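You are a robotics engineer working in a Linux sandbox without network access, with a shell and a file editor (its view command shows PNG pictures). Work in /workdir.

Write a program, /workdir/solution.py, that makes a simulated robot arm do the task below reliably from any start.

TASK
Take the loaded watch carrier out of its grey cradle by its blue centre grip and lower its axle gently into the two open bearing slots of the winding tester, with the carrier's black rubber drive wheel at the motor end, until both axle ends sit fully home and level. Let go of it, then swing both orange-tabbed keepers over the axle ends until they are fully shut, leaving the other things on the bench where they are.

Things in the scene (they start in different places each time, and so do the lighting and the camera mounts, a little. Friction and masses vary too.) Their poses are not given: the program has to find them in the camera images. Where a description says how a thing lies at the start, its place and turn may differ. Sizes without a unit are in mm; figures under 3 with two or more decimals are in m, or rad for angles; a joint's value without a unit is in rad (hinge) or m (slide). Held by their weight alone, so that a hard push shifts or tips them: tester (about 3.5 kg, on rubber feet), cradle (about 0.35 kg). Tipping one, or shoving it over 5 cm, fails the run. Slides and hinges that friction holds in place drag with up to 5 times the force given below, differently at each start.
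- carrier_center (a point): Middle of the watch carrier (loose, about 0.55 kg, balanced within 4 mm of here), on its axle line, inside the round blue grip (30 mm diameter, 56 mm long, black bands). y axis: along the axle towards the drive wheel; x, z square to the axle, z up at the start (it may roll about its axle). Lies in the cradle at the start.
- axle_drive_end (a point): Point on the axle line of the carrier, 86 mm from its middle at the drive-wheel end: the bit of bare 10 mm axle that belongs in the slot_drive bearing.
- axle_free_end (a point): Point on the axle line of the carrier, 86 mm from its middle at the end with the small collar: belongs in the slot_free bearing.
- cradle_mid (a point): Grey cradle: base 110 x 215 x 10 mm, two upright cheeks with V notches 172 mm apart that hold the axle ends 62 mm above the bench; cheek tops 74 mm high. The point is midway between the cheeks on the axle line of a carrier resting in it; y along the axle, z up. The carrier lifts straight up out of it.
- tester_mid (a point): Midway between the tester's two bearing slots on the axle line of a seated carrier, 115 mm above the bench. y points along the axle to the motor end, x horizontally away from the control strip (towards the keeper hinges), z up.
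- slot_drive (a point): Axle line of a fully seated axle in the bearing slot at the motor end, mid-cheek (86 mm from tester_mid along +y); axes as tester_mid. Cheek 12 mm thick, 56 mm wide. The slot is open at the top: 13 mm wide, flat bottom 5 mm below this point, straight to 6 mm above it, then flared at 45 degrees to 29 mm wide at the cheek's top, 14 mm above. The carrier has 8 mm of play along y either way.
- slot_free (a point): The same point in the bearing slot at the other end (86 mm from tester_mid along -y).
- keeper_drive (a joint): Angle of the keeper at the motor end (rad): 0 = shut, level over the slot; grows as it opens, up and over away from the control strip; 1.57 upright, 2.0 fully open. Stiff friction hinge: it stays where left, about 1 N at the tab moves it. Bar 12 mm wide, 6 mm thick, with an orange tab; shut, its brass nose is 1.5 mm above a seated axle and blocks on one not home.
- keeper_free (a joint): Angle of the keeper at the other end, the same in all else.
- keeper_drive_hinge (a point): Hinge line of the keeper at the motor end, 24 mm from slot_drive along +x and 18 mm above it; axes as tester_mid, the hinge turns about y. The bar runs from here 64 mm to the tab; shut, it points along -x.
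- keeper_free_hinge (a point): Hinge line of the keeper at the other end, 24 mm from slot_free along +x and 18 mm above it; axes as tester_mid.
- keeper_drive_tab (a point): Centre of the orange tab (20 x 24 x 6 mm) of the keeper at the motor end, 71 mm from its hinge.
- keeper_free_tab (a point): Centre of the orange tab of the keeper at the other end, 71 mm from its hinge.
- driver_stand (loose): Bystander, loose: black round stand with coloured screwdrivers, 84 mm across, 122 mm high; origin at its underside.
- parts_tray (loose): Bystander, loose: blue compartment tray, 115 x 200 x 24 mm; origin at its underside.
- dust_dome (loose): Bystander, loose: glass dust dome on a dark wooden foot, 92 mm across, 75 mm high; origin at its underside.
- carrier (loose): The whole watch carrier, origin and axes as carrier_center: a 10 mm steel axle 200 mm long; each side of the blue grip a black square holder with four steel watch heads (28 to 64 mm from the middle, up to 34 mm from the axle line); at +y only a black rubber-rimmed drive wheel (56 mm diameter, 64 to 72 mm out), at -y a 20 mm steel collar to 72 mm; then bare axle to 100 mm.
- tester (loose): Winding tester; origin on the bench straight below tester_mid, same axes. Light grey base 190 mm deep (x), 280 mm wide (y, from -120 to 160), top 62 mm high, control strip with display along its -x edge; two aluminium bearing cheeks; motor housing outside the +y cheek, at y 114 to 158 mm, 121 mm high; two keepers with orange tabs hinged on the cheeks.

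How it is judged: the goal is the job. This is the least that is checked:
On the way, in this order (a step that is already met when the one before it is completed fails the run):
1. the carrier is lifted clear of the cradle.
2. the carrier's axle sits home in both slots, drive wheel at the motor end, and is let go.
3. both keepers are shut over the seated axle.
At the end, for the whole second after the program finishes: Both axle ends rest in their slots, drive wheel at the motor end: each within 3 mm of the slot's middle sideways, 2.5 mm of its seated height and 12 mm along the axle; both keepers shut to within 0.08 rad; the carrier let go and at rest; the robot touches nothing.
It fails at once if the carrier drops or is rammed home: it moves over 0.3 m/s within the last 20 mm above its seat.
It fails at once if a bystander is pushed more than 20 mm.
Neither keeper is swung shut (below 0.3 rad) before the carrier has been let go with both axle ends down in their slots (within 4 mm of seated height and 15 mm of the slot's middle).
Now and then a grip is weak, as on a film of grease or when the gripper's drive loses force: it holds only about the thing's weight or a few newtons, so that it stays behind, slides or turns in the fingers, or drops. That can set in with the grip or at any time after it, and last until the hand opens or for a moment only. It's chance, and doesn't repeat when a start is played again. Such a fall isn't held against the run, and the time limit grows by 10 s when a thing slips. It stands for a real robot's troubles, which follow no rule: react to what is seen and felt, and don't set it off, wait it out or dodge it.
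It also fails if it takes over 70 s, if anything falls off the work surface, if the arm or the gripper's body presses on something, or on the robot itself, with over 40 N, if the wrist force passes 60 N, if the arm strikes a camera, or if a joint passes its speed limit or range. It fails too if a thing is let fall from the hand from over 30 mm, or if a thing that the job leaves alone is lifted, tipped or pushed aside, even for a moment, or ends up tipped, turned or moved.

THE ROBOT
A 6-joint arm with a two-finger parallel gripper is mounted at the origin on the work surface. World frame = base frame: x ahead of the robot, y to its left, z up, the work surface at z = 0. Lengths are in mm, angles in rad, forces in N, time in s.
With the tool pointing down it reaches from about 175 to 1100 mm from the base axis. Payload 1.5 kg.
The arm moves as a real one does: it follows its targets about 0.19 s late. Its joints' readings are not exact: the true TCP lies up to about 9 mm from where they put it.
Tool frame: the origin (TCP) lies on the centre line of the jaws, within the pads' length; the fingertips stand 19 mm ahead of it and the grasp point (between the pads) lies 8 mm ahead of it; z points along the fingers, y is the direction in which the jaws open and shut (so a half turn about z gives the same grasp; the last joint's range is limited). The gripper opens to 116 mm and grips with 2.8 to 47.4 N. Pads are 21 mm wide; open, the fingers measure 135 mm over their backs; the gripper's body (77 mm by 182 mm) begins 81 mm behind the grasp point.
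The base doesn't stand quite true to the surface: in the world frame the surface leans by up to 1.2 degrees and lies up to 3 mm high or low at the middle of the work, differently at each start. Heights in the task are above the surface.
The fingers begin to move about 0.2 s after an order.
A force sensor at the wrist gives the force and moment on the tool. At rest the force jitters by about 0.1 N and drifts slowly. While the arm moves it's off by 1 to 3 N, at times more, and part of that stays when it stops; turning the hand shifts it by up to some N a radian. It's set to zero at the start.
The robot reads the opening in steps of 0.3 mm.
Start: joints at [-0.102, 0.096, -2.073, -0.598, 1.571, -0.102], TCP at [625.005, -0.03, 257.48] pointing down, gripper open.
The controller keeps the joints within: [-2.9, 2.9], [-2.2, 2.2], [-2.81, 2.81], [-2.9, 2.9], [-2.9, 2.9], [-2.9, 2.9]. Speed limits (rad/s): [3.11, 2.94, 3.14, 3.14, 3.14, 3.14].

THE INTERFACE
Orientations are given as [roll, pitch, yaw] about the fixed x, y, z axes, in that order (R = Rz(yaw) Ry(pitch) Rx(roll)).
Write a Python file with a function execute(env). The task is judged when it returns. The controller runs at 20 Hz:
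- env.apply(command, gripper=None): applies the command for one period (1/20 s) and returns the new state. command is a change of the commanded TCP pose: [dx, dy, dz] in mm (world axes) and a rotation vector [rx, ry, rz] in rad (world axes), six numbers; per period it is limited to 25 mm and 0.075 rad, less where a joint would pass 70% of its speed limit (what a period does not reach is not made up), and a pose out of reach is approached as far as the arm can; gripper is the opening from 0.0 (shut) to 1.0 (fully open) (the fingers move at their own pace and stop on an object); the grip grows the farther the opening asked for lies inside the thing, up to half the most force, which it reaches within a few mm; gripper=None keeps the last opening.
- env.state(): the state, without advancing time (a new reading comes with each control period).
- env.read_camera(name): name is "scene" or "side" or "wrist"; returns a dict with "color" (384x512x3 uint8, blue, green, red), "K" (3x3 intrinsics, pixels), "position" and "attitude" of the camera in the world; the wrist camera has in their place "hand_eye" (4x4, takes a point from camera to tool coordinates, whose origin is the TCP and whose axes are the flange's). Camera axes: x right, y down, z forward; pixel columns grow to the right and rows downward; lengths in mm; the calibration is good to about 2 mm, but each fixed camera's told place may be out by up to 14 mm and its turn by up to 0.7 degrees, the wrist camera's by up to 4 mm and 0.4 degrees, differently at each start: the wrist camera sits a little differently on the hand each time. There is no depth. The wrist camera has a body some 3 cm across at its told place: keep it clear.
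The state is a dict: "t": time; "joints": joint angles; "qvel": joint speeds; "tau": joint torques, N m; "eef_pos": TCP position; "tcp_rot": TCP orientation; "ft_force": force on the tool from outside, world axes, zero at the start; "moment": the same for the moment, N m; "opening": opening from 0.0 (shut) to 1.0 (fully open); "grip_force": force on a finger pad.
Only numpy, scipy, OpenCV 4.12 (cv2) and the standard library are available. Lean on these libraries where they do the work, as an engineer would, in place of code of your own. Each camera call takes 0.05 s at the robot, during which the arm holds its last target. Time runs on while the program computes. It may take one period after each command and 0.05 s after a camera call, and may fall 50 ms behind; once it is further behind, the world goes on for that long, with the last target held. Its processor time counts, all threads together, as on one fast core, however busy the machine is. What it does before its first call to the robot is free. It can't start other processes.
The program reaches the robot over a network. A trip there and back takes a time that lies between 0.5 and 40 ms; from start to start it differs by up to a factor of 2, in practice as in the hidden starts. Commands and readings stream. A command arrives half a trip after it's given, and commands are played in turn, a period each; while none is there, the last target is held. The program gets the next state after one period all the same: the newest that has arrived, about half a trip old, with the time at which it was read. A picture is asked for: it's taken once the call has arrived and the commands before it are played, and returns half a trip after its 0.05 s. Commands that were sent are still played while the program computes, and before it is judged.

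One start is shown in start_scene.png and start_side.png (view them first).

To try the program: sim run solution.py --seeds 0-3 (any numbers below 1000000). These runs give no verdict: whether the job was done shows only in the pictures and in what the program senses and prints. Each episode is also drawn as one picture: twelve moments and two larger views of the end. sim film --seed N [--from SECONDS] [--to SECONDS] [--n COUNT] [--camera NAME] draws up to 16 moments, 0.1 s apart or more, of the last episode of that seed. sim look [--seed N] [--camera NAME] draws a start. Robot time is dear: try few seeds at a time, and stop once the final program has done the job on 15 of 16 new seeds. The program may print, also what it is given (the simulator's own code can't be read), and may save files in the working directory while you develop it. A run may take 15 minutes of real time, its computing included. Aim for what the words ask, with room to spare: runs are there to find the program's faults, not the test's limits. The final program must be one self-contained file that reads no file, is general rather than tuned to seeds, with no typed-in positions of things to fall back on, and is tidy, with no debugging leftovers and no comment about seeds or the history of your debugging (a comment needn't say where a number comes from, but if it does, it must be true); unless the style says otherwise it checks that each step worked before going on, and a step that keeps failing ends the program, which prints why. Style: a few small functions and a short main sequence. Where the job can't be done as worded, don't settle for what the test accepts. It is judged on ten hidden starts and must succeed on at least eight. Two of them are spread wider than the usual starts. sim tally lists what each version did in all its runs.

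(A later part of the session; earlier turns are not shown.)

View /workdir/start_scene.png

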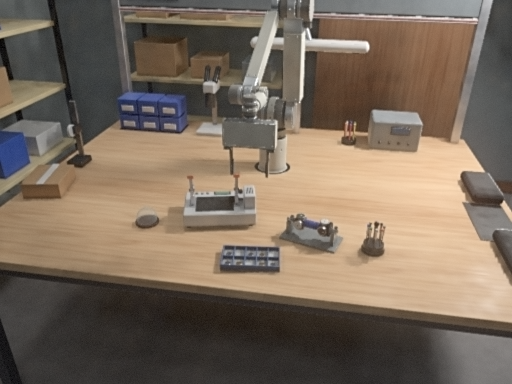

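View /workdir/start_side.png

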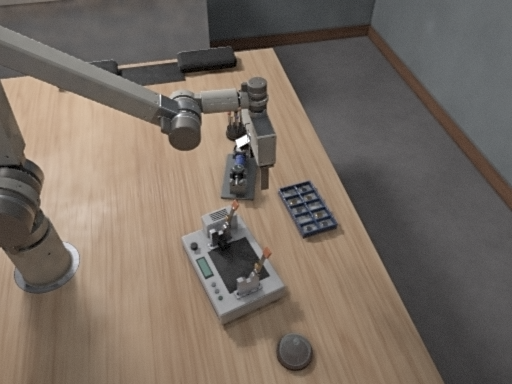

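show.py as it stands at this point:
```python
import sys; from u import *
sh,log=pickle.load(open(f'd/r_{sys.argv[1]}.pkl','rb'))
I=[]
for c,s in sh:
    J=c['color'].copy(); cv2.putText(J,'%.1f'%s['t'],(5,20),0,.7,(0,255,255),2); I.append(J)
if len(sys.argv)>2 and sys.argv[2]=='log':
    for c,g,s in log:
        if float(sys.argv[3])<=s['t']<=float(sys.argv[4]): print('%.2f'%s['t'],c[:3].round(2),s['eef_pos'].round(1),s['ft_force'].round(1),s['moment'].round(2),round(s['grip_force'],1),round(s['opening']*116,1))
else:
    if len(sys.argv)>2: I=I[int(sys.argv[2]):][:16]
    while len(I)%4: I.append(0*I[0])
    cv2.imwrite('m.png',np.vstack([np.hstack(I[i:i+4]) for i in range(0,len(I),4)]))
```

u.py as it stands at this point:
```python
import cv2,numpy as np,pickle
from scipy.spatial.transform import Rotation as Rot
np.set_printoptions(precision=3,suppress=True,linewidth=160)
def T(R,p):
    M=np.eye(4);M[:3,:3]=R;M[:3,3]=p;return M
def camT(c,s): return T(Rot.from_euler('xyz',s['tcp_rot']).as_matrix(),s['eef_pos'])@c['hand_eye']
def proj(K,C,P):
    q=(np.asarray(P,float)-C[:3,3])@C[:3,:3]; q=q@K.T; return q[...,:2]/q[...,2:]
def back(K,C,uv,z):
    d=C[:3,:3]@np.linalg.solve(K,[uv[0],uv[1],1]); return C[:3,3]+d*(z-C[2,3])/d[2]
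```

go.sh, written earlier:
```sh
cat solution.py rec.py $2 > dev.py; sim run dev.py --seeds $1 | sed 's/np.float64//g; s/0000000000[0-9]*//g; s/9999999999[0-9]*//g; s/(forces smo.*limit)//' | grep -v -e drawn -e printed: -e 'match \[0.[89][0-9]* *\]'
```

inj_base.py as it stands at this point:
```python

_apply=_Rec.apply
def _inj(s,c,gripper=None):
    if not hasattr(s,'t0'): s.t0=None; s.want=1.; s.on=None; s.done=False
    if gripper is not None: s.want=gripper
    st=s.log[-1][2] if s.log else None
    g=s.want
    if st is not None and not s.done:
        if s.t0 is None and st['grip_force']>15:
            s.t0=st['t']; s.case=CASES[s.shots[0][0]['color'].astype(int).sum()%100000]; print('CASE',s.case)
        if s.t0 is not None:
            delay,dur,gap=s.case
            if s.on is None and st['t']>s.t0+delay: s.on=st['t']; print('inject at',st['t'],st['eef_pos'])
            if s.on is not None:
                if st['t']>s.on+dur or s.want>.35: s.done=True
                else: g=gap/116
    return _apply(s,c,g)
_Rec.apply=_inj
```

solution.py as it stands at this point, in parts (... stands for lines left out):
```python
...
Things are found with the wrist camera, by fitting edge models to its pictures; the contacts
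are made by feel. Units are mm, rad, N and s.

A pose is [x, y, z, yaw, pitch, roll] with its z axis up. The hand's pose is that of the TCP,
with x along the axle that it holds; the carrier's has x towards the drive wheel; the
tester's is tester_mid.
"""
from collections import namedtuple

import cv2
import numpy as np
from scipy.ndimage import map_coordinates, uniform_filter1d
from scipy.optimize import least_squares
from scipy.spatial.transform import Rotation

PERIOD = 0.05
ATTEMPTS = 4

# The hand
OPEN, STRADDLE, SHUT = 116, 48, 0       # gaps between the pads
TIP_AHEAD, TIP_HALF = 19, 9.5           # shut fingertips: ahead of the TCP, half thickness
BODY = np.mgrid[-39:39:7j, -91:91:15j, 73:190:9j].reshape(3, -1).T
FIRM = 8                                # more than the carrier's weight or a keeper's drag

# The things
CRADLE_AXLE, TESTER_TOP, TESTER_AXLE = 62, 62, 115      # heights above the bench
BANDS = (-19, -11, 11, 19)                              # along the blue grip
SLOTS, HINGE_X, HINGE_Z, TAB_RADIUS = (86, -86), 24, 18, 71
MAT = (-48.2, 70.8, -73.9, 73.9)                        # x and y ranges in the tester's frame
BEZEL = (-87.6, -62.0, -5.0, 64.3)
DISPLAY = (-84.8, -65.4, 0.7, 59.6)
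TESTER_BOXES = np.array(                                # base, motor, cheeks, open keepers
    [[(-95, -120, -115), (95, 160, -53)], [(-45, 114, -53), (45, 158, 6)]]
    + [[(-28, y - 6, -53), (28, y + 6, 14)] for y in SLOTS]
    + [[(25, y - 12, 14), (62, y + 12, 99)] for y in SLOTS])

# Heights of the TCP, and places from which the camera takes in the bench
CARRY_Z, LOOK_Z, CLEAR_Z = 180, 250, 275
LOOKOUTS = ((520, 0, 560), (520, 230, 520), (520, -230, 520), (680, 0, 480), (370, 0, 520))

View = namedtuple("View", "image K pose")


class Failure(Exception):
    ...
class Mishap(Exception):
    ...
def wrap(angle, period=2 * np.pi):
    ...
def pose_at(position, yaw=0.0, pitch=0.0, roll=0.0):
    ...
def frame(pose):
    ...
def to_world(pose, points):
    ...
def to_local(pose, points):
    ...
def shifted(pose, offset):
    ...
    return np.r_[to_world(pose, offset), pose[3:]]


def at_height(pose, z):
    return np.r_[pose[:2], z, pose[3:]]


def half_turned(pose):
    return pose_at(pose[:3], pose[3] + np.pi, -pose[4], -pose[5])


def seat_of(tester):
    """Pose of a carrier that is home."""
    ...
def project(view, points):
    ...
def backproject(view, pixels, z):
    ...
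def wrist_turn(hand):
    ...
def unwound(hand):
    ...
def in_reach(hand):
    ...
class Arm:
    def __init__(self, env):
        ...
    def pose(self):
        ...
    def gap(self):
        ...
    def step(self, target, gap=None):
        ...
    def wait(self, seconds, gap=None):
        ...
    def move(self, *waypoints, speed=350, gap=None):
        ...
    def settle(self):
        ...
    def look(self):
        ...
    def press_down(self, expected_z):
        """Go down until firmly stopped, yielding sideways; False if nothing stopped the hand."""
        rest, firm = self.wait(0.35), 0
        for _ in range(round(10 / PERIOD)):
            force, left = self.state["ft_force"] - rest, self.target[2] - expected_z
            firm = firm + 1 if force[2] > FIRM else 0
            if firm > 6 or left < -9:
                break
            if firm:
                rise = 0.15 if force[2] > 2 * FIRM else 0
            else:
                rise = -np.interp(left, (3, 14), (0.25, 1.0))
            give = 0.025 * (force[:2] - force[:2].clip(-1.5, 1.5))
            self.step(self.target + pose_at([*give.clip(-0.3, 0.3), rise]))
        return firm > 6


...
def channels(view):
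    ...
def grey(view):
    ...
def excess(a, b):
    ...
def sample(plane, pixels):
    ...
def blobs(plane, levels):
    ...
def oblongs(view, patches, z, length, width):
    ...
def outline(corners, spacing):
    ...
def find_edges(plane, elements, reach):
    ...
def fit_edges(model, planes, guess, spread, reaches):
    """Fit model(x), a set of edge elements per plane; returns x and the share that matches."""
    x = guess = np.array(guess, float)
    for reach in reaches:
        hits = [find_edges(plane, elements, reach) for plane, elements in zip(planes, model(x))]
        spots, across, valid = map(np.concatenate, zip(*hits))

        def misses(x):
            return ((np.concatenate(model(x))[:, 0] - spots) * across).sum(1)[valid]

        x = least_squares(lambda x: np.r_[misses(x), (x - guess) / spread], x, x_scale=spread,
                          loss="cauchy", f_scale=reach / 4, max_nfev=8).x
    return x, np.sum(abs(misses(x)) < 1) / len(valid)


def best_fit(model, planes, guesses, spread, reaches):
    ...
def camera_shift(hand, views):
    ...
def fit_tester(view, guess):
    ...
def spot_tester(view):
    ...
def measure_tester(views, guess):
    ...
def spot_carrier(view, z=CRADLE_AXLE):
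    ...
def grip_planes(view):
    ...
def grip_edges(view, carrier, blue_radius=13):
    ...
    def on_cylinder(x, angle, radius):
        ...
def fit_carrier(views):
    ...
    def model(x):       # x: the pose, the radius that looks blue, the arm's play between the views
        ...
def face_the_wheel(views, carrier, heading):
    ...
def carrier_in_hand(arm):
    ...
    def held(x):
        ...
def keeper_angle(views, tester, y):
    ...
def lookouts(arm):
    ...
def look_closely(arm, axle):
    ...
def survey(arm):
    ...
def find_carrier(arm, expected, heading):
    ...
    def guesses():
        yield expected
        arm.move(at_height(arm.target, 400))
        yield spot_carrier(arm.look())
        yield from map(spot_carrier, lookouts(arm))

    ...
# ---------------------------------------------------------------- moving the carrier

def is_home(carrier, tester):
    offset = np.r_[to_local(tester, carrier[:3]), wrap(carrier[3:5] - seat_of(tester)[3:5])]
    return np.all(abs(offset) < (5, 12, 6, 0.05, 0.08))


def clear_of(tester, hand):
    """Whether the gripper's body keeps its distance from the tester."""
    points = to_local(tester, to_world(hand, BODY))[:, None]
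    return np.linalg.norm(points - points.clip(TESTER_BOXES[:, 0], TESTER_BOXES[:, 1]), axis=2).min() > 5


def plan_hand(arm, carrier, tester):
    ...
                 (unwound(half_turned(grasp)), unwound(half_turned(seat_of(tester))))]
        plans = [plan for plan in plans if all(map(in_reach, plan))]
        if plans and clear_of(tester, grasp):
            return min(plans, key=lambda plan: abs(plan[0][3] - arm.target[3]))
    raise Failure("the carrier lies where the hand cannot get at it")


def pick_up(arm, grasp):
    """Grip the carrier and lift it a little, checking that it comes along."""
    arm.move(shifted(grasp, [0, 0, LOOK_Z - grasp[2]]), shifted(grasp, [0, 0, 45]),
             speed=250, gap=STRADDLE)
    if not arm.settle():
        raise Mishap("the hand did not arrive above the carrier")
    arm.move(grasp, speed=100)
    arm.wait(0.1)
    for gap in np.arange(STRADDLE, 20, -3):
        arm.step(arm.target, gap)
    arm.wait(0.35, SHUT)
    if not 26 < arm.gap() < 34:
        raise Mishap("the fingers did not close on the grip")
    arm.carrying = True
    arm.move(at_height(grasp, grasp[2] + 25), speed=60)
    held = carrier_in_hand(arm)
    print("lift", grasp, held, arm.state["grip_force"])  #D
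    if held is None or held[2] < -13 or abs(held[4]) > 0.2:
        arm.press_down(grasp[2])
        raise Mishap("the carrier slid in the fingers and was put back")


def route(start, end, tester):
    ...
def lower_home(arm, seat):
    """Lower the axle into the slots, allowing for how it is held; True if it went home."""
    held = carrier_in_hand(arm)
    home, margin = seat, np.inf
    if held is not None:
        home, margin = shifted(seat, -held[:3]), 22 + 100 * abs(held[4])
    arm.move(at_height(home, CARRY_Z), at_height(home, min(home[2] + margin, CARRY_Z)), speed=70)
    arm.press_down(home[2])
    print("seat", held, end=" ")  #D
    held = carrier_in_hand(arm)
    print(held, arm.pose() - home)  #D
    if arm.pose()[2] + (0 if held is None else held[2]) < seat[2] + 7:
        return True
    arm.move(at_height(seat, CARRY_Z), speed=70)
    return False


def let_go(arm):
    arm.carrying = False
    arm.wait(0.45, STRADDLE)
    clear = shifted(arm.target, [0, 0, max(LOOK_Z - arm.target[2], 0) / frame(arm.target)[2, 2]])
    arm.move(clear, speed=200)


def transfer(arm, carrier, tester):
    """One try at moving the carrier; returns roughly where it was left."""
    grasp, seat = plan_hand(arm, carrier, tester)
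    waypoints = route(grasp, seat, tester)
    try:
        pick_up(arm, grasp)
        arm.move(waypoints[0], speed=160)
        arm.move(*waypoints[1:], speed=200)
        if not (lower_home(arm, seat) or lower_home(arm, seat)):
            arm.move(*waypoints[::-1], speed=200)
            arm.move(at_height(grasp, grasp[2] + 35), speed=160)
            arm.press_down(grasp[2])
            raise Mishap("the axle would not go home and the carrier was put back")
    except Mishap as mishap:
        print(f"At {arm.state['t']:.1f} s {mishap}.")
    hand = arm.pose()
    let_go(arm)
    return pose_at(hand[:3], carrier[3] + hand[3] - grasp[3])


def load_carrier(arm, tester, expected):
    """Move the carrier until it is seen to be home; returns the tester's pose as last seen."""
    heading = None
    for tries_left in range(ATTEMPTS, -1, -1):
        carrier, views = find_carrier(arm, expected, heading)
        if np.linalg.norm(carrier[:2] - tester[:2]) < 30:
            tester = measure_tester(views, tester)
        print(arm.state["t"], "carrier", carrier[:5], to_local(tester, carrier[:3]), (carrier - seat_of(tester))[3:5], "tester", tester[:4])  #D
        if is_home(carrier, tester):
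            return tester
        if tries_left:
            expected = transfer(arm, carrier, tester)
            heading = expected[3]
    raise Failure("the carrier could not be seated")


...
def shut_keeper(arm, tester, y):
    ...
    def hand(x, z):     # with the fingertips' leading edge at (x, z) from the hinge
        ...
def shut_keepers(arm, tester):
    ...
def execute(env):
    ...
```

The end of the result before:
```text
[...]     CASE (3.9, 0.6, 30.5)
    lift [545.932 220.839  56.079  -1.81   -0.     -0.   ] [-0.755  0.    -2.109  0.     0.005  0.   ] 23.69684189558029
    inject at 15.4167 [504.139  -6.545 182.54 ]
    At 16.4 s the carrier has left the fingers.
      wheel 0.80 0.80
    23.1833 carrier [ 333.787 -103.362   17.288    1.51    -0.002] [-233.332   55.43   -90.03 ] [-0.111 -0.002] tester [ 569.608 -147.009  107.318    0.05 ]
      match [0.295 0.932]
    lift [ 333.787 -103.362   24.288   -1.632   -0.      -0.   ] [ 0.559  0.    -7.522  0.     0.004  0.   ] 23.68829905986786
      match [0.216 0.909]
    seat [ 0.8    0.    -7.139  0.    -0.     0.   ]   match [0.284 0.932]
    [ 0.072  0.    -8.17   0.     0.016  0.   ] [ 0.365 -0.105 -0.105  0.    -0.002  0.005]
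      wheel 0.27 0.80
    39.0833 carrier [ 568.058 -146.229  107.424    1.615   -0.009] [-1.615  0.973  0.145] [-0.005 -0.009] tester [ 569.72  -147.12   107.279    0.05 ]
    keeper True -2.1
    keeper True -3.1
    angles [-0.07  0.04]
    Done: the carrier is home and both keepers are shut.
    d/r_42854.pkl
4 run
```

```bash
cd /workdir; python3 - <<'E'
s=open('solution.py').read()
def between(a,b,new):
    global s
    i=s.index(a);j=s.index(b,i);s=s[:i]+new+s[j:]
between('        x = least_squares(','    return x, np.sum','''        def residuals(step):
            return np.r_[misses(x + step * spread), step + (x - guess) / spread]

        x = x + spread * least_squares(residuals, np.zeros(len(x)), loss="cauchy",
                                       f_scale=reach / 4, max_nfev=8).x
''')
open('solution.py','w').write(s)
E
sed -i "s/else: g=gap\/116/else:\n                    g=gap\/116\n                    if gap<30: print('%.1f'%st['grip_force'],end=' ')/" inj_base.py
(echo "CASES={89449:(4.1,.6,30.5),89669:(4.9,.6,30.5),73289:(3.0,1.5,29.3),89976:(3.0,.12,30.3),71389:(2.5,20,28.9),48879:(6.8,.6,30.5)}"; cat inj_base.py) > inj.py; sh go.sh 4-9 inj.py
```

```text
seed 4: ran (56.17 s, 0.81 s of it while the program computed)
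  peaks : {'wrist_N': 22.15, 'joint_speed': 0.38}
      wheel 0.46 0.00
    8.3917 carrier [555.767 -81.586  62.639   1.343  -0.   ] [ 157.97  -339.265  -52.044] [ 0.019 -0.   ] tester [485.676 286.031 114.682  -0.247]
    CASE (4.1, 0.6, 30.5)
    lift [555.767 -81.586  62.639   1.343   0.      0.   ] [ 0.357  0.    -3.332  0.    -0.016  0.   ] 23.699490129947662
    inject at 15.6167 [380.419 138.775 177.123]
    At 16.6 s the carrier has left the fingers.
      wheel 0.56 0.77
    23.3083 carrier [300.153 109.454  31.065   1.613   0.004] [-136.64  -216.629  -83.617] [0.29  0.004] tester [485.676 286.031 114.682  -0.247]
      match [0.227 0.932]
    lift [301.198 109.498  37.987   1.613   0.      0.15 ] [ 1.285  0.    -6.277  0.    -0.016  0.   ] 23.699366748332977
      match [0.273 0.898]
    seat [ 1.268  0.    -6.237  0.    -0.011  0.   ]   match [0.25  0.909]
    [ 1.35   0.    -6.147  0.    -0.004  0.   ] [ 2.169  0.523  0.274 -0.    -0.004 -0.005]
      wheel 0.61 0.80
    39.5083 carrier [486.252 285.586 113.892   1.32    0.013] [ 1.154 -0.8   -0.47 ] [-0.007  0.013] tester [485.325 286.64  114.362  -0.243]
    keeper True -1.0
    keeper True 0.4
    angles [-0.01  0.  ]
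    Done: the carrier is home and both keepers are shut.
    d/r_89449.pkl
seed 5: ran (52.39 s, 0.81 s of it while the program computed)
  peaks : {'wrist_N': 32.52, 'joint_speed': 0.52}
      wheel 0.58 0.00
    8.6917 carrier [461.993 160.072  58.773   1.25   -0.006] [-40.364 431.812 -47.895] [-0.191 -0.006] tester [ 445.871 -273.323  106.667   -0.13 ]
    CASE (4.9, 0.6, 30.5)
      match [0.477 0.182 0.807]
    lift [461.993 160.072  58.773   1.25    0.      0.   ] [ -0.519   0.    -23.407   0.     -0.001   0.   ] 19.92739275097847
    At 14.4 s the carrier slid in the fingers and was put back.
    inject at 16.8 [499.006 133.914 249.829]
      wheel 0.59 0.80
    17.9667 carrier [466.926 160.342  60.276   1.251  -0.02 ] [-35.508 432.721 -46.391] [-0.189 -0.02 ] tester [ 445.871 -273.323  106.667   -0.13 ]
    lift [466.926 160.342  60.276   1.251   0.      0.   ] [-0.126  0.    -1.549  0.    -0.002  0.   ] 23.698744475841522
    [ 0.033  0.    -1.309  0.    -0.026  0.   ] [ 1.602 -0.97  -2.353 -0.     0.003 -0.005]
      wheel 0.89 0.80
    35.2333 carrier [ 447.525 -273.089  106.405    1.448   -0.048] [1.782 0.637 0.069] [ 0.007 -0.048] tester [ 445.675 -273.489  106.336   -0.13 ]
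    keeper True -0.3
    keeper True -3.3
    angles [-0.03  0.  ]
    Done: the carrier is home and both keepers are shut.
    d/r_89669.pkl
seed 6: ran (41.63 s, 0.51 s of it while the program computed)
  peaks : {'wrist_N': 22.1, 'joint_speed': 0.33}
      wheel 0.70 0.00
    8.4167 carrier [ 500.813 -197.713   61.306    1.449   -0.008] [  22.141 -380.054  -54.781] [-0.049 -0.008] tester [506.308 182.946 116.087  -0.073]
    CASE (3.0, 1.5, 29.3)
    lift [ 500.813 -197.713   61.306    1.449    0.       0.   ] [ 0.179  0.    -0.894  0.    -0.015  0.   ] 23.698527216911316
    inject at 14.5 [ 472.948 -125.609  181.122]
    [ 0.434  0.    -0.441  0.    -0.013  0.   ] [ 2.127  0.339 -0.909  0.    -0.002 -0.006]
      wheel 0.67 0.80
    24.8833 carrier [507.052 182.923 114.945   1.5    -0.01 ] [ 0.845 -0.183 -1.118] [ 0.001 -0.01 ] tester [506.223 183.167 116.063  -0.072]
    keeper True -0.4
    keeper True -0.8
    angles [-0.03 -0.01]
    Done: the carrier is home and both keepers are shut.
    d/r_73289.pkl
seed 7: stopped at 24.35 s: the force at the wrist passed 60 N (24.35 s, 1.2 s of it while the program computed)
  peaks : {'wrist_N': 60.2, 'joint_speed': 0.53}
      wheel 0.33 0.00
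    8.3583 carrier [461.04   88.515  60.434   1.8    -0.019] [-138.033  303.399  -47.422] [ 0.388 -0.019] tester [ 549.375 -232.89   107.856   -0.159]
    CASE (3.0, 0.12, 30.3)
    lift [461.04   88.515  60.434   1.8     0.      0.   ] [ 1.825  0.     0.047  0.    -0.037  0.   ] 23.698922395706177
    inject at 14.5917 [499.571  24.082 180.79 ]
    At 15.1 s the carrier has left the fingers.
      match [0.449 0.465 0.512 0.395 0.574 0.922]
      wheel -0.25 0.65
    21.25 carrier [524.69  -40.221  59.568   0.787   0.621] [-54.832 186.344 -48.288] [-0.625  0.621] tester [ 549.375 -232.89   107.856   -0.159]
    d/r_89976.pkl
seed 8: ran (41.91 s, 0.33 s of it while the program computed)
  peaks : {'wrist_N': 22.4, 'joint_speed': 0.53}
      wheel 0.74 0.00
    8.375 carrier [ 449.151 -229.845   60.083    1.482   -0.003] [ -95.051 -424.982  -52.258] [-0.258 -0.003] tester [471.119 205.082 112.341   0.17 ]
    CASE (2.5, 20, 28.9)
    lift [ 449.151 -229.845   60.083   -1.659   -0.      -0.   ] [-0.07   0.    -1.987  0.     0.016  0.   ] 23.70014190673828
    inject at 14.0667 [ 448.731 -229.04   179.861]
    [-0.245  0.    -2.359  0.     0.01   0.   ] [ 1.884  0.317 -1.552 -0.     0.001  0.005]
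      wheel 0.07 0.80
    25.25 carrier [472.097 204.99  111.24    1.737  -0.009] [ 0.388 -0.002 -1.345] [-0.003 -0.009] tester [471.714 204.926 112.585   0.169]
    keeper True -1.6
    keeper True -1.2
    angles [-0.06  0.  ]
    Done: the carrier is home and both keepers are shut.
    d/r_71389.pkl
seed 9: ran (40.56 s, 0.47 s of it while the program computed)
  peaks : {'wrist_N': 35.2, 'joint_speed': 0.28}
      wheel 0.42 0.00
    8.4333 carrier [562.928 166.887  56.938   1.855  -0.007] [175.51  403.564 -58.527] [ 0.118 -0.007] tester [ 456.401 -260.103  115.465    0.166]
    CASE (6.8, 0.6, 30.5)
    lift [562.928 166.887  56.938  -1.287  -0.     -0.   ] [ 0.396  0.     0.381  0.    -0.034  0.   ] 23.670966625213623
    inject at 18.4 [ 456.9   -259.895  148.33 ]
    seat [ 0.379  0.     0.297  0.    -0.033  0.   ]   match [0.5   0.205 0.92 ]
    [ -0.601   0.    -20.862   0.      0.006   0.   ] [ 3.282 -2.109 19.513  0.    -0.009  0.009]
      wheel 0.22 0.80
    24.1417 carrier [ 456.489 -261.983  114.136    1.731   -0.003] [-0.328 -1.702 -1.422] [-0.006 -0.003] tester [ 456.531 -260.25   115.558    0.166]
    keeper True -1.6
    keeper True -0.9
    angles [-0.05 -0.03]
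    Done: the carrier is home and both keepers are shut.
    d/r_48879.pkl
6 run
```

```bash
cd /workdir; python3 show.py 89669 log 11.6 15.2 | awk 'NR%2'; echo; python3 show.py 89976 log 23.2 25; python3 show.py 89976 7; sim film --seed 7 --from 14.6 --to 24.3 --n 12 --camera side
```

View /workdir/m.png

```text
11.63 [0. 0. 0.] [462.6 160.   60.1] [-1.9 -3.  -0.1] [-0.19  0.14  0.1 ] 0.0 42.7
11.73 [0. 0. 0.] [462.6 160.   59.9] [-2.1 -3.2 -0. ] [-0.2   0.16  0.12] 0.0 36.8
11.83 [0. 0. 0.] [462.3 160.   59.5] [-7.5 -2.6  2.7] [-0.02  1.33  0.14] 2.9 30.8
11.93 [0. 0. 0.] [462.3 159.9  59.5] [-2.1 -3.2  0.9] [-0.17  0.08  0.11] 23.7 29.4
12.03 [0. 0. 0.] [462.3 159.9  59.5] [-2.1 -3.3  0.9] [-0.17  0.09  0.15] 23.7 29.4
12.13 [0.   0.   0.43] [462.3 159.9  59.5] [-2.  -3.3  0.7] [-0.17  0.1   0.15] 23.7 29.4
12.23 [0.   0.   1.29] [462.3 159.9  59.4] [-2.1 -3.2  0.8] [-0.15  0.08  0.14] 23.7 29.4
12.33 [0.   0.   2.14] [462.3 159.9  59.4] [-2.1 -3.3  0.9] [-0.18  0.09  0.15] 23.7 29.4
12.43 [0. 0. 3.] [462.2 159.9  60.2] [ 0.4 -4.4 -3. ] [-0.36 -0.36  0.16] 23.7 29.4
12.53 [0.   0.   2.71] [461.7 159.8  63.6] [-0.3 -4.4 -3.3] [-0.33 -0.22  0.14] 23.7 29.4
12.63 [0.   0.   1.86] [461.8 159.8  69.5] [-2.2 -3.8 -3.1] [-0.21  0.2   0.13] 23.7 29.4
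12.73 [0. 0. 1.] [461.9 159.9  75.6] [-6.  -1.8  0.5] [0.05 0.94 0.12] 23.7 29.1
12.83 [0.   0.   0.14] [462.9 160.2  81.3] [-10.   -1.1  16.5] [0.31 1.88 0.14] 25.1 26.6
12.93 [0. 0. 0.] [462.1 159.9  83.3] [-1.  -3.9 -6. ] [-0.26 -0.07  0.1 ] 19.8 25.2
13.03 [0. 0. 0.] [461.5 159.8  83.6] [-0.8 -3.6 -5.8] [-0.24 -0.15  0.09] 19.8 25.2
13.13 [0. 0. 0.] [461.4 159.7  83.6] [-0.6 -3.2 -5.1] [-0.17 -0.21  0.08] 20.0 25.2
13.40 [0. 0. 0.] [461.2 159.7  83.6] [-0.6 -3.5 -5.9] [-0.22 -0.17  0.1 ] 19.8 25.2
13.50 [0. 0. 0.] [461.2 159.7  83.6] [-1.  -3.7 -6.1] [-0.23 -0.1   0.1 ] 19.7 25.2
13.60 [0. 0. 0.] [461.2 159.7  83.7] [-1.3 -3.5 -6.3] [-0.21 -0.04  0.08] 19.7 25.2
13.70 [0. 0. 0.] [461.2 159.7  83.7] [-1.5 -3.5 -6.7] [-0.22  0.02  0.09] 19.6 25.2
13.80 [ 0.  0. -1.] [461.2 159.7  83.7] [-1.7 -3.5 -6.7] [-0.21  0.07  0.08] 19.6 25.2
13.90 [ 0.  0. -1.] [461.2 159.7  83.7] [-1.6 -3.5 -6.7] [-0.2   0.07  0.09] 19.6 25.2
14.00 [ 0.  0. -1.] [461.2 159.7  83.6] [-1.1 -3.9 -4.7] [-0.3  -0.05  0.11] 20.0 25.2
14.10 [ 0.  0. -1.] [462.1 159.9  82.7] [-11.   -5.3  12.6] [-0.66  1.92  0.13] 24.1 25.2
14.20 [-0.21 -0.01  0.15] [464.7 160.4  82.4] [-12.7  -5.9  24.9] [-0.76  2.37  0.12] 26.9 25.2
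14.30 [-0.26 -0.03  0.15] [466.4 160.8  82.3] [-14.   -6.5  29.8] [-0.84  2.64  0.1 ] 28.1 25.2
14.40 [-0.29 -0.04  0.15] [466.7 160.8  82.3] [-14.2  -6.6  29.2] [-0.84  2.66  0.11] 27.9 25.2
14.50 [0. 0. 0.] [466.6 160.8  82.3] [-14.3  -6.6  29.1] [-0.85  2.62  0.1 ] 27.9 25.2
14.60 [0. 0. 0.] [466.7 160.8  82.3] [-14.4  -6.5  29. ] [-0.84  2.63  0.11] 27.9 25.2
14.70 [0. 0. 0.] [466.4 160.8  82. ] [-2.2 -3.4 -0. ] [-0.21  0.15  0.11] 0.0 29.4
14.80 [0. 0. 0.] [466.4 160.8  82. ] [-2.5 -3.9 -0.1] [-0.23  0.17  0.11] 0.0 41.3
14.90 [-0.    0.    1.43] [466.2 160.7  81.5] [-2.4 -3.7 -0.1] [-0.22  0.19  0.11] 0.0 47.3
15.00 [0.   0.   4.29] [465.3 160.5  80.6] [-1.9 -3.2  0.3] [-0.21  0.15  0.12] 0.0 47.8
15.10 [0.   0.   7.14] [462.1 159.9  78.9] [-2.1 -2.8 -0.9] [-0.19  0.14  0.12] 0.0 48.1
15.20 [ 0.  0. 10.] [459.8 159.4  83.2] [-3.6 -3.4 -0.7] [-0.2   0.18  0.1 ] 0.0 48.1

23.22 [0. 0. 0.] [545.7 -19.4  99.7] [-1.2  2.4 -2.4] [ 0.35 -0.28 -0.01] 0.0 48.1
23.27 [0. 0. 0.] [545.4 -20.1  99. ] [-1.1  2.  -2.3] [ 0.35 -0.28 -0.03] 0.0 48.1
23.32 [0. 0. 0.] [545.3 -20.5  98.7] [-1.3  1.9 -2.7] [ 0.34 -0.28 -0.02] 0.0 48.1
23.37 [0. 0. 0.] [545.2 -20.8  98.5] [-1.3  2.  -2.1] [ 0.34 -0.28 -0.01] 0.0 48.1
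23.42 [-0.29 -0.29 -0.58] [545.  -21.   98.4] [-1.4  2.2 -2.4] [ 0.34 -0.28 -0.  ] 0.0 48.1
23.47 [-0.59 -0.59 -1.16] [544.8 -21.2  98.2] [-1.8  2.2 -2.4] [ 0.36 -0.26 -0.01] 0.0 48.1
23.52 [-0.88 -0.88 -1.74] [544.6 -21.3  97.9] [-1.4  2.1 -2.4] [ 0.34 -0.26 -0.03] 0.0 48.1
23.57 [-1.17 -1.18 -2.32] [544.3 -21.5  97.5] [-1.5  2.3 -2.1] [ 0.35 -0.27 -0.02] 0.0 48.1
23.62 [-1.47 -1.47 -2.9 ] [544.  -21.9  96.8] [-1.   2.1 -2. ] [ 0.34 -0.29 -0.01] 0.0 48.1
23.67 [-1.76 -1.77 -3.49] [543.5 -22.5  95.7] [-0.8  1.5 -1.4] [ 0.35 -0.29 -0.03] 0.0 48.1
23.72 [-2.05 -2.06 -4.07] [542.7 -23.3  94.1] [-1.   2.1 -1.7] [ 0.35 -0.3  -0.01] 0.0 48.1
23.77 [-2.05 -2.06 -4.07] [541.5 -24.4  91.9] [-0.9  2.6 -1.7] [ 0.36 -0.28 -0.03] 0.0 48.1
23.82 [-2.05 -2.06 -4.07] [540.1 -25.8  89.1] [-1.1  2.8 -2. ] [ 0.33 -0.27 -0.01] 0.0 48.1
23.87 [-1.76 -1.77 -3.49] [538.4 -27.5  85.8] [-1.   2.2 -2. ] [ 0.32 -0.29 -0.02] 0.0 48.1
23.92 [-1.47 -1.47 -2.9 ] [536.3 -29.3  82. ] [-1.2  2.3 -2.3] [ 0.36 -0.28 -0.03] 0.0 48.1
23.97 [-1.17 -1.18 -2.32] [534.2 -31.3  78.1] [-0.8  2.2 -2.4] [ 0.34 -0.28 -0.04] 0.0 48.1
24.02 [-0.88 -0.88 -1.74] [531.9 -33.2  74.1] [-1.5  1.8 -2. ] [ 0.35 -0.26 -0.02] 0.0 48.1
24.07 [-0.59 -0.59 -1.16] [529.9 -34.9  70.6] [-0.9  1.3 -2.4] [ 0.34 -0.29 -0.02] 0.0 48.1
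24.12 [-0.29 -0.29 -0.58] [528.4 -36.5  67.5] [0.9 4.7 3.5] [ 0.18 -0.33  0.09] 3.7 48.1
24.17 [-0. -0. -0.] [528.9 -37.3  66.2] [-9.5 18.9 33.5] [-0.72  3.66 -2.22] 18.5 47.8
24.22 [0. 0. 0.] [529.2 -37.6  65.8] [-14.3  23.5  42.5] [-1.08  5.08 -3.03] 22.9 47.8
24.27 [0. 0. 0.] [529.2 -37.7  65.5] [-16.8  25.8  47.2] [-1.27  5.82 -3.44] 25.2 47.8
24.32 [0. 0. 0.] [529.3 -37.8  65.4] [-18.4  27.3  51.2] [-1.42  6.33 -3.73] 27.1 47.8
picture: /workdir/pics/part_1_7.png
```

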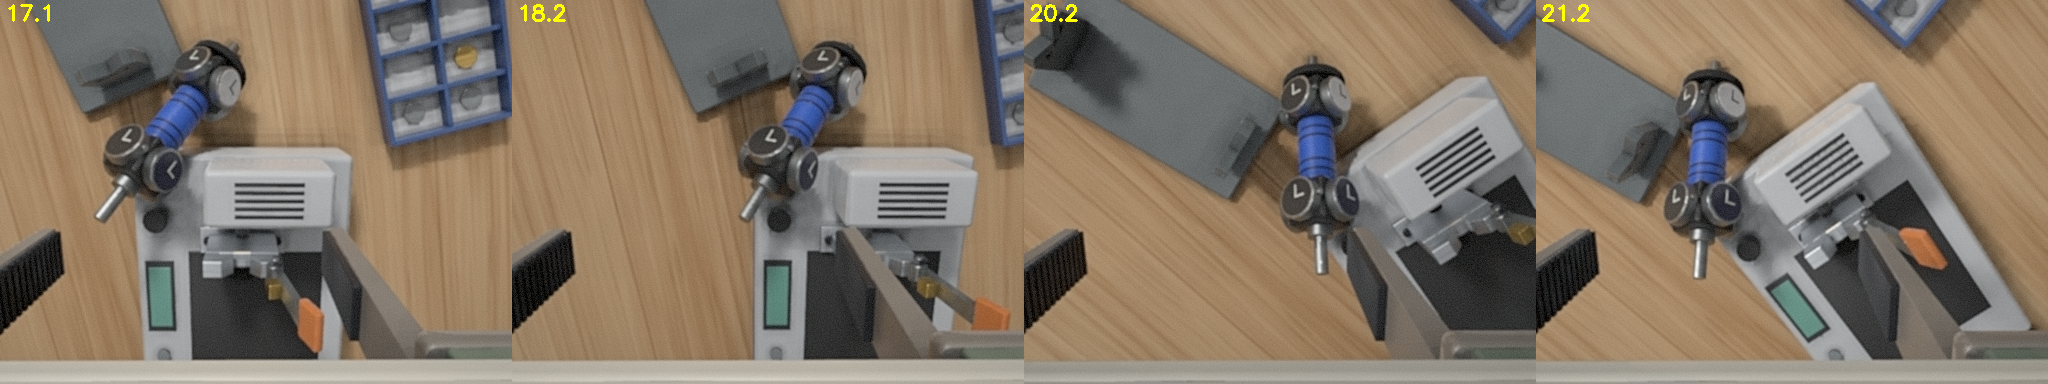

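```bash
cd /workdir; python3 - <<'E'
s=open('solution.py').read()
def rep(a,b):
    global s
    assert s.count(a)==1,a
    s=s.replace(a,b)
def between(a,b,new):
    global s
    i=s.index(a);j=s.index(b,i);s=s[:i]+new+s[j:]
rep('''BODY = np.mgrid[-39:39:7j, -91:91:15j, 73:190:9j].reshape(3, -1).T
''','''HAND_POINTS = np.hstack([np.mgrid[-39:39:7j, -91:91:15j, 73:190:9j].reshape(3, -1),      # body
                         np.mgrid[-11:11:3j, -33:33:2j, -19:73:12j].reshape(3, -1)]).T    # fingers
''')
between('TESTER_BOXES =','# Heights of the TCP','''TESTER_BOXES = np.array(                                # bench, base, motor, cheeks, open keepers
    [[(-900, -900, -200), (900, 900, -115)], [(-95, -120, -115), (95, 160, -53)],
     [(-45, 114, -53), (45, 158, 6)]]
    + [[(-28, y - 6, -53), (28, y + 6, 14)] for y in SLOTS]
    + [[(25, y - 12, 14), (62, y + 12, 99)] for y in SLOTS])
CRADLE_BOXES = np.array(                                # base, cheeks; in the resting carrier's frame
    [[(-108, -55, -62), (108, 55, -52)]] + [[(x - 6, -30, -52), (x + 6, 30, 12)] for x in SLOTS])

''')
rep('CARRY_Z, LOOK_Z, CLEAR_Z = 180,','CARRY_Z, LOOK_Z, CLEAR_Z = 185,')
rep('(0.25, 1.0)','(0.25, 0.9)')
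rep('22 + 100 * abs','27 + 100 * abs')
rep('''def half_turned(pose):''','''def backed_out(hand):
    """The hand drawn back along its fingers, to the height from which it looks."""
    return shifted(hand, [0, 0, max(LOOK_Z - hand[2], 0) / frame(hand)[2, 2]])


def half_turned(pose):''')
between('def clear_of','    if not arm.settle():\n        raise Mishap("the hand did','''def room(hand, thing, boxes):
    """Least distance between the gripper and the boxes that make up a thing."""
    points = to_local(thing, to_world(hand, HAND_POINTS))[:, None]
    return np.linalg.norm(points - points.clip(boxes[:, 0], boxes[:, 1]), axis=2).min()


def plan_hand(arm, carrier, tester, cradle):
    """Hand poses at the carrier and at its seat. The hand leans about the axle, or grips less
    deeply, only as far as reach and room demand."""
    pitch = carrier[4] if abs(carrier[4]) > 0.08 else 0
    plans = []
    for lean, back_off in product((0, 0.15, -0.15, 0.3, -0.3, 0.45, -0.45), (0, 6, 11)):
        grasp = shifted(pose_at(carrier[:3], carrier[3], pitch, lean), [0, 0, back_off])
        spare = min(room(grasp, tester, TESTER_BOXES), room(grasp, cradle, CRADLE_BOXES), 12)
        for ends in ((grasp, seat_of(tester)), (half_turned(grasp), half_turned(seat_of(tester)))):
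            start, end = map(unwound, ends)
            if spare > 2 and in_reach(start) and in_reach(end):
                cost = 8 * abs(lean) + 0.3 * back_off - spare + 0.1 * abs(start[3] - arm.target[3])
                plans.append((cost, start, end))
    if not plans:
        raise Failure("the carrier lies where the hand cannot get at it")
    return min(plans, key=lambda plan: plan[0])[1:]


def pick_up(arm, grasp, carrier):
    """Grip the carrier and lift it a little, checking that it comes along."""
    arm.move(backed_out(grasp), shifted(grasp, [0, 0, 45]), speed=250, gap=STRADDLE)
''')
rep('''    if held is None or held[2] < -13 or abs(held[4]) > 0.2:
        arm.press_down(grasp[2])
''','''    slid = 0 if held is None else to_local(grasp, carrier[:3])[2] - held[2]
    if held is None or slid > 10 or abs(held[4]) > 0.2:
        arm.press_down(grasp[2] + slid)
''')
between('    clear = shifted(arm.target','def transfer','''    arm.move(backed_out(arm.target), speed=200)


''')
rep('def transfer(arm, carrier, tester):','def transfer(arm, carrier, tester, cradle):')
rep('= plan_hand(arm, carrier, tester)','= plan_hand(arm, carrier, tester, cradle)')
rep('pick_up(arm, grasp)\n','pick_up(arm, grasp, carrier)\n')
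between('    heading = None\n    for tries_left','# ------','''    cradle, _ = find_carrier(arm, expected, heading=None)
    carrier = cradle
    print(arm.state["t"], "carrier", carrier[:5], to_local(tester, carrier[:3]), (carrier - seat_of(tester))[3:5], "tester", tester[:4])  #D
    for _ in range(ATTEMPTS):
        expected = transfer(arm, carrier, tester, cradle)
        carrier, views = find_carrier(arm, expected, heading=expected[3])
        if np.linalg.norm(carrier[:2] - tester[:2]) < 30:
            tester = measure_tester(views, tester)
        print(arm.state["t"], "carrier", carrier[:5], to_local(tester, carrier[:3]), (carrier - seat_of(tester))[3:5], "tester", tester[:4])  #D
        if is_home(carrier, tester):
            return tester
    raise Failure("the carrier could not be seated")


''')
rep('from collections import namedtuple\n','from collections import namedtuple\nfrom itertools import product\n')
rep('arm.move(at_height(arm.target, 400))','arm.move(at_height(arm.target, 400), gap=OPEN)')
open('solution.py','w').write(s)
E
python3 - <<'E'
from u import *; import solution as S,time
class A: target=np.r_[0,0,0,.8,0,0]
c=np.r_[524.69,-40.221,59.568,0.787,0.621,0];t=np.r_[549.375,-232.89,107.856,-0.159,0,0];cr=np.r_[461.04,88.515,60.434,1.8,0,0]
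for l in(0,.15,-.15,.3,-.3,.45,-.45): print(l,[round(S.room(S.shifted(c+[0,0,0,0,0,l],[0,0,b]),t,S.TESTER_BOXES),1) for b in(0,6,11)])
t0=time.time();print(S.plan_hand(A,c,t,cr),time.time()-t0)
E
sed -i "s/print('%.1f'%st\['grip_force'\],end=' ')/print('gf',round(st['grip_force'],1),st['ft_force'][2].round(1)) if len(s.log)%10==0 else 0/" inj_base.py
(echo "CASES={89449:(4.6,.6,30.5),89669:(4.9,.6,30.5),73289:(2.2,20,29.7),89976:(3.0,.12,30.3),71389:(2.2,.6,30.5),48879:(4.7,.6,30.5)}"; cat inj_base.py) > inj.py; sh go.sh 4-9 inj.py
```

```text
0 [np.float64(0.0), np.float64(0.0), np.float64(0.0)]
0.15 [np.float64(0.0), np.float64(0.0), np.float64(0.0)]
-0.15 [np.float64(0.0), np.float64(0.0), np.float64(0.0)]
0.3 [np.float64(0.0), np.float64(0.0), np.float64(0.0)]
-0.3 [np.float64(0.0), np.float64(0.0), np.float64(2.2)]
0.45 [np.float64(0.0), np.float64(0.0), np.float64(0.0)]
-0.45 [np.float64(0.0), np.float64(1.6), np.float64(5.0)]
seed 4: ran (49.97 s, 0.72 s of it while the program computed)
  peaks : {'wrist_N': 32.87, 'joint_speed': 0.24}
      wheel 0.44 0.00
    8.375 carrier [555.819 -81.529  62.974   1.345  -0.004] [ 158.063 -339.116  -51.711] [ 0.021 -0.004] tester [485.662 285.978 114.686  -0.248]
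    CASE (4.6, 0.6, 30.5)
    At 12.4 s the carrier has left the fingers.
      wheel 0.45 0.80
    15.95 carrier [556.66  -82.204  61.055   1.342   0.004] [ 159.044 -339.564  -53.631] [0.019 0.004] tester [485.662 285.978 114.686  -0.248]
    inject at 16.0833 [497.035 -83.479 250.633]
    lift [556.66  -82.204  61.055   1.342   0.      0.   ] [ 1.308  0.     0.817  0.    -0.013  0.   ] 23.699343502521515
    [ 1.042  0.     0.601  0.    -0.003  0.   ] [ 2.014  0.563  0.641 -0.    -0.004 -0.005]
      wheel 0.58 0.80
    33.0333 carrier [485.94  285.358 114.386   1.324   0.004] [ 0.373 -0.831 -0.308] [-0.001  0.004] tester [485.782 286.255 114.694  -0.246]
    keeper True -1.4
    keeper True 0.1
    angles [-0.01  0.  ]
    Done: the carrier is home and both keepers are shut.
    d/r_89449.pkl
seed 5: ran (38.63 s, 0.97 s of it while the program computed)
  peaks : {'wrist_N': 24.43, 'joint_speed': 0.52}
      wheel 0.57 0.00
    8.6917 carrier [462.049 160.074  58.922   1.249  -0.005] [-40.234 431.782 -47.759] [-0.191 -0.005] tester [ 445.877 -273.277  106.681   -0.13 ]
    CASE (4.9, 0.6, 30.5)
    lift [462.049 160.074  58.922   1.249   0.      0.   ] [ 0.389  0.     0.301  0.    -0.002  0.   ] 23.693322837352753
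    inject at 16.825 [ 404.959 -262.003  185.958]
      match [0.239 0.148 0.25  0.205 0.193 0.148 0.17  0.239 0.193 0.227 0.557 0.227]
    At 18.2 s the carrier has left the fingers.
      wheel 0.97 0.80
    21.1917 carrier [ 445.347 -271.574  106.082    1.443   -0.04 ] [-0.615  1.977 -0.403] [ 0.003 -0.04 ] tester [ 445.698 -273.614  106.485   -0.131]
    keeper True -0.5
    keeper True -3.4
    angles [-0.02 -0.01]
    Done: the carrier is home and both keepers are shut.
    d/r_89669.pkl
seed 6: ran (42.28 s, 0.47 s of it while the program computed)
  peaks : {'wrist_N': 23.59, 'joint_speed': 0.33}
      wheel 0.67 0.00
    8.3917 carrier [ 500.888 -197.506   61.784    1.454   -0.015] [  22.274 -379.873  -54.342] [-0.044 -0.015] tester [506.3   182.981 116.127  -0.073]
    CASE (2.2, 20, 29.7)
    lift [ 500.888 -197.506   61.784    1.454    0.       0.   ] [-0.147  0.    -1.576  0.    -0.013  0.   ] 23.69937390089035
    inject at 13.75 [ 501.72  -197.412  164.287]
    gf 23.7 -5.2
    gf 5.6 -5.6
    gf 5.2 -6.6
    gf 5.2 -6.4
    gf 5.2 -6.1
    gf 5.2 -6.3
    gf 5.2 -6.4
    gf 5.2 -6.2
    gf 5.2 -6.4
    gf 5.2 -6.3
    gf 5.2 -6.6
    gf 5.2 -6.3
    gf 5.2 -6.1
    gf 5.2 -6.3
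    gf 5.2 -6.2
    gf 5.2 4.6
    seat [-0.334  0.    -1.821  0.    -0.008  0.   ] gf 5.2 8.9
    [-0.543  0.    -1.916  0.     0.004  0.   ] [ 2.149  0.162 -1.328 -0.    -0.002 -0.006]
      wheel 0.65 0.80
    25.4333 carrier [507.055 182.88  114.973   1.497  -0.004] [ 0.824 -0.211 -1.249] [-0.001 -0.004] tester [506.248 183.15  116.222  -0.072]
    keeper True -0.7
    keeper True -1.0
    angles [-0.03 -0.01]
    Done: the carrier is home and both keepers are shut.
    d/r_73289.pkl
seed 7: ran (22.67 s, 0.43 s of it while the program computed)
  peaks : {'wrist_N': 7.37, 'joint_speed': 0.53}
      wheel 0.35 0.00
    8.3 carrier [461.054  88.351  59.793   1.801  -0.015] [-137.91   303.242  -48.116] [ 0.389 -0.015] tester [ 549.364 -232.859  107.91    -0.159]
    CASE (3.0, 0.12, 30.3)
    lift [461.054  88.351  59.793   1.801   0.      0.   ] [ 1.708  0.     0.19   0.    -0.034  0.   ] 23.69727373123169
    inject at 14.475 [494.445  32.527 185.686]
    At 15.0 s the carrier has left the fingers.
      match [1.]
      wheel -0.18 0.01
    21.15 carrier [549.56  -41.628  25.873   6.115  -0.016] [-29.995 188.865 -82.037] [ 4.702 -0.016] tester [ 549.364 -232.859  107.91    -0.159]
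    Stopped: the carrier lies where the hand cannot get at it.
    d/r_89976.pkl
seed 8: ran (54.9 s, 1.32 s of it while the program computed)
  peaks : {'wrist_N': 22.32, 'joint_speed': 0.53}
      wheel 0.74 0.00
    8.375 carrier [ 449.151 -229.845   60.083    1.482   -0.003] [ -95.051 -424.982  -52.258] [-0.258 -0.003] tester [471.119 205.082 112.341   0.17 ]
    CASE (2.2, 0.6, 30.5)
    lift [ 449.151 -229.845   60.083   -1.659   -0.      -0.   ] [-0.109  0.    -2.097  0.     0.016  0.   ] 23.700049817562103
    inject at 13.7833 [ 448.388 -229.102  161.246]
    At 14.8 s the carrier has left the fingers.
      match [0.613 0.602 0.773 0.621 0.348 0.625 0.77  0.578 0.398]
      wheel 0.74 0.79
    20.7833 carrier [ 443.301 -228.224   59.172    1.47    -0.011] [-100.544 -422.397  -53.169] [-0.271 -0.011] tester [471.119 205.082 112.341   0.17 ]
    lift [ 443.301 -228.224   59.172   -1.672   -0.      -0.   ] [ 0.065  0.    -1.444  0.     0.019  0.   ] 23.700298368930817
    [ 0.017  0.    -1.457  0.     0.014  0.   ] [ 1.753  0.308 -1.97  -0.     0.001  0.005]
      wheel 0.12 0.80
    38.1417 carrier [471.98  204.801 110.842   1.736  -0.015] [ 0.226 -0.114 -1.835] [-0.004 -0.015] tester [471.738 204.876 112.677   0.169]
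    keeper True -1.7
    keeper True -1.3
    angles [-0.06  0.  ]
    Done: the carrier is home and both keepers are shut.
    d/r_71389.pkl
seed 9: ran (55.48 s, 0.63 s of it while the program computed)
  peaks : {'wrist_N': 25.83, 'joint_speed': 0.34}
      wheel 0.40 0.00
    8.6 carrier [562.92  166.988  56.826   1.855  -0.014] [175.493 403.66  -58.703] [ 0.118 -0.014] tester [ 456.389 -260.083  115.529    0.166]
    CASE (4.7, 0.6, 30.5)
    lift [562.92  166.988  56.826  -1.287  -0.     -0.   ] [ 0.211  0.     0.055  0.    -0.028  0.   ] 23.671185672283173
    inject at 16.6 [ 374.175 -159.578  182.989]
    At 17.6 s the carrier has left the fingers.
      wheel 0.54 0.77
    22.8833 carrier [ 291.421 -250.372   30.465    1.471   -0.005] [-161.109   36.78   -85.064] [-0.265 -0.005] tester [ 456.389 -260.083  115.529    0.166]
    lift [ 291.421 -250.372   30.465   -1.671   -0.      -0.   ] [ 0.398  0.     0.442  0.    -0.017  0.   ] 23.69799166917801
    [ 0.616  0.     0.836  0.    -0.02   0.   ] [ 1.797 -0.917 -0.329  0.    -0.004  0.004]
      wheel 0.32 0.80
    38.725 carrier [ 458.081 -260.671  114.313    1.73     0.005] [ 1.264 -0.54  -1.296] [-0.006  0.005] tester [ 456.745 -260.346  115.608    0.165]
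    keeper True -1.7
    keeper True -1.0
    angles [-0.05 -0.03]
    Done: the carrier is home and both keepers are shut.
    d/r_48879.pkl
6 run
Traceback (most recent call last):
  File "<stdin>", line 5, in <module>
  File "/workdir/solution.py", line 523, in plan_hand
    raise Failure("the carrier lies where the hand cannot get at it")
solution.Failure: the carrier lies where the hand cannot get at it
```

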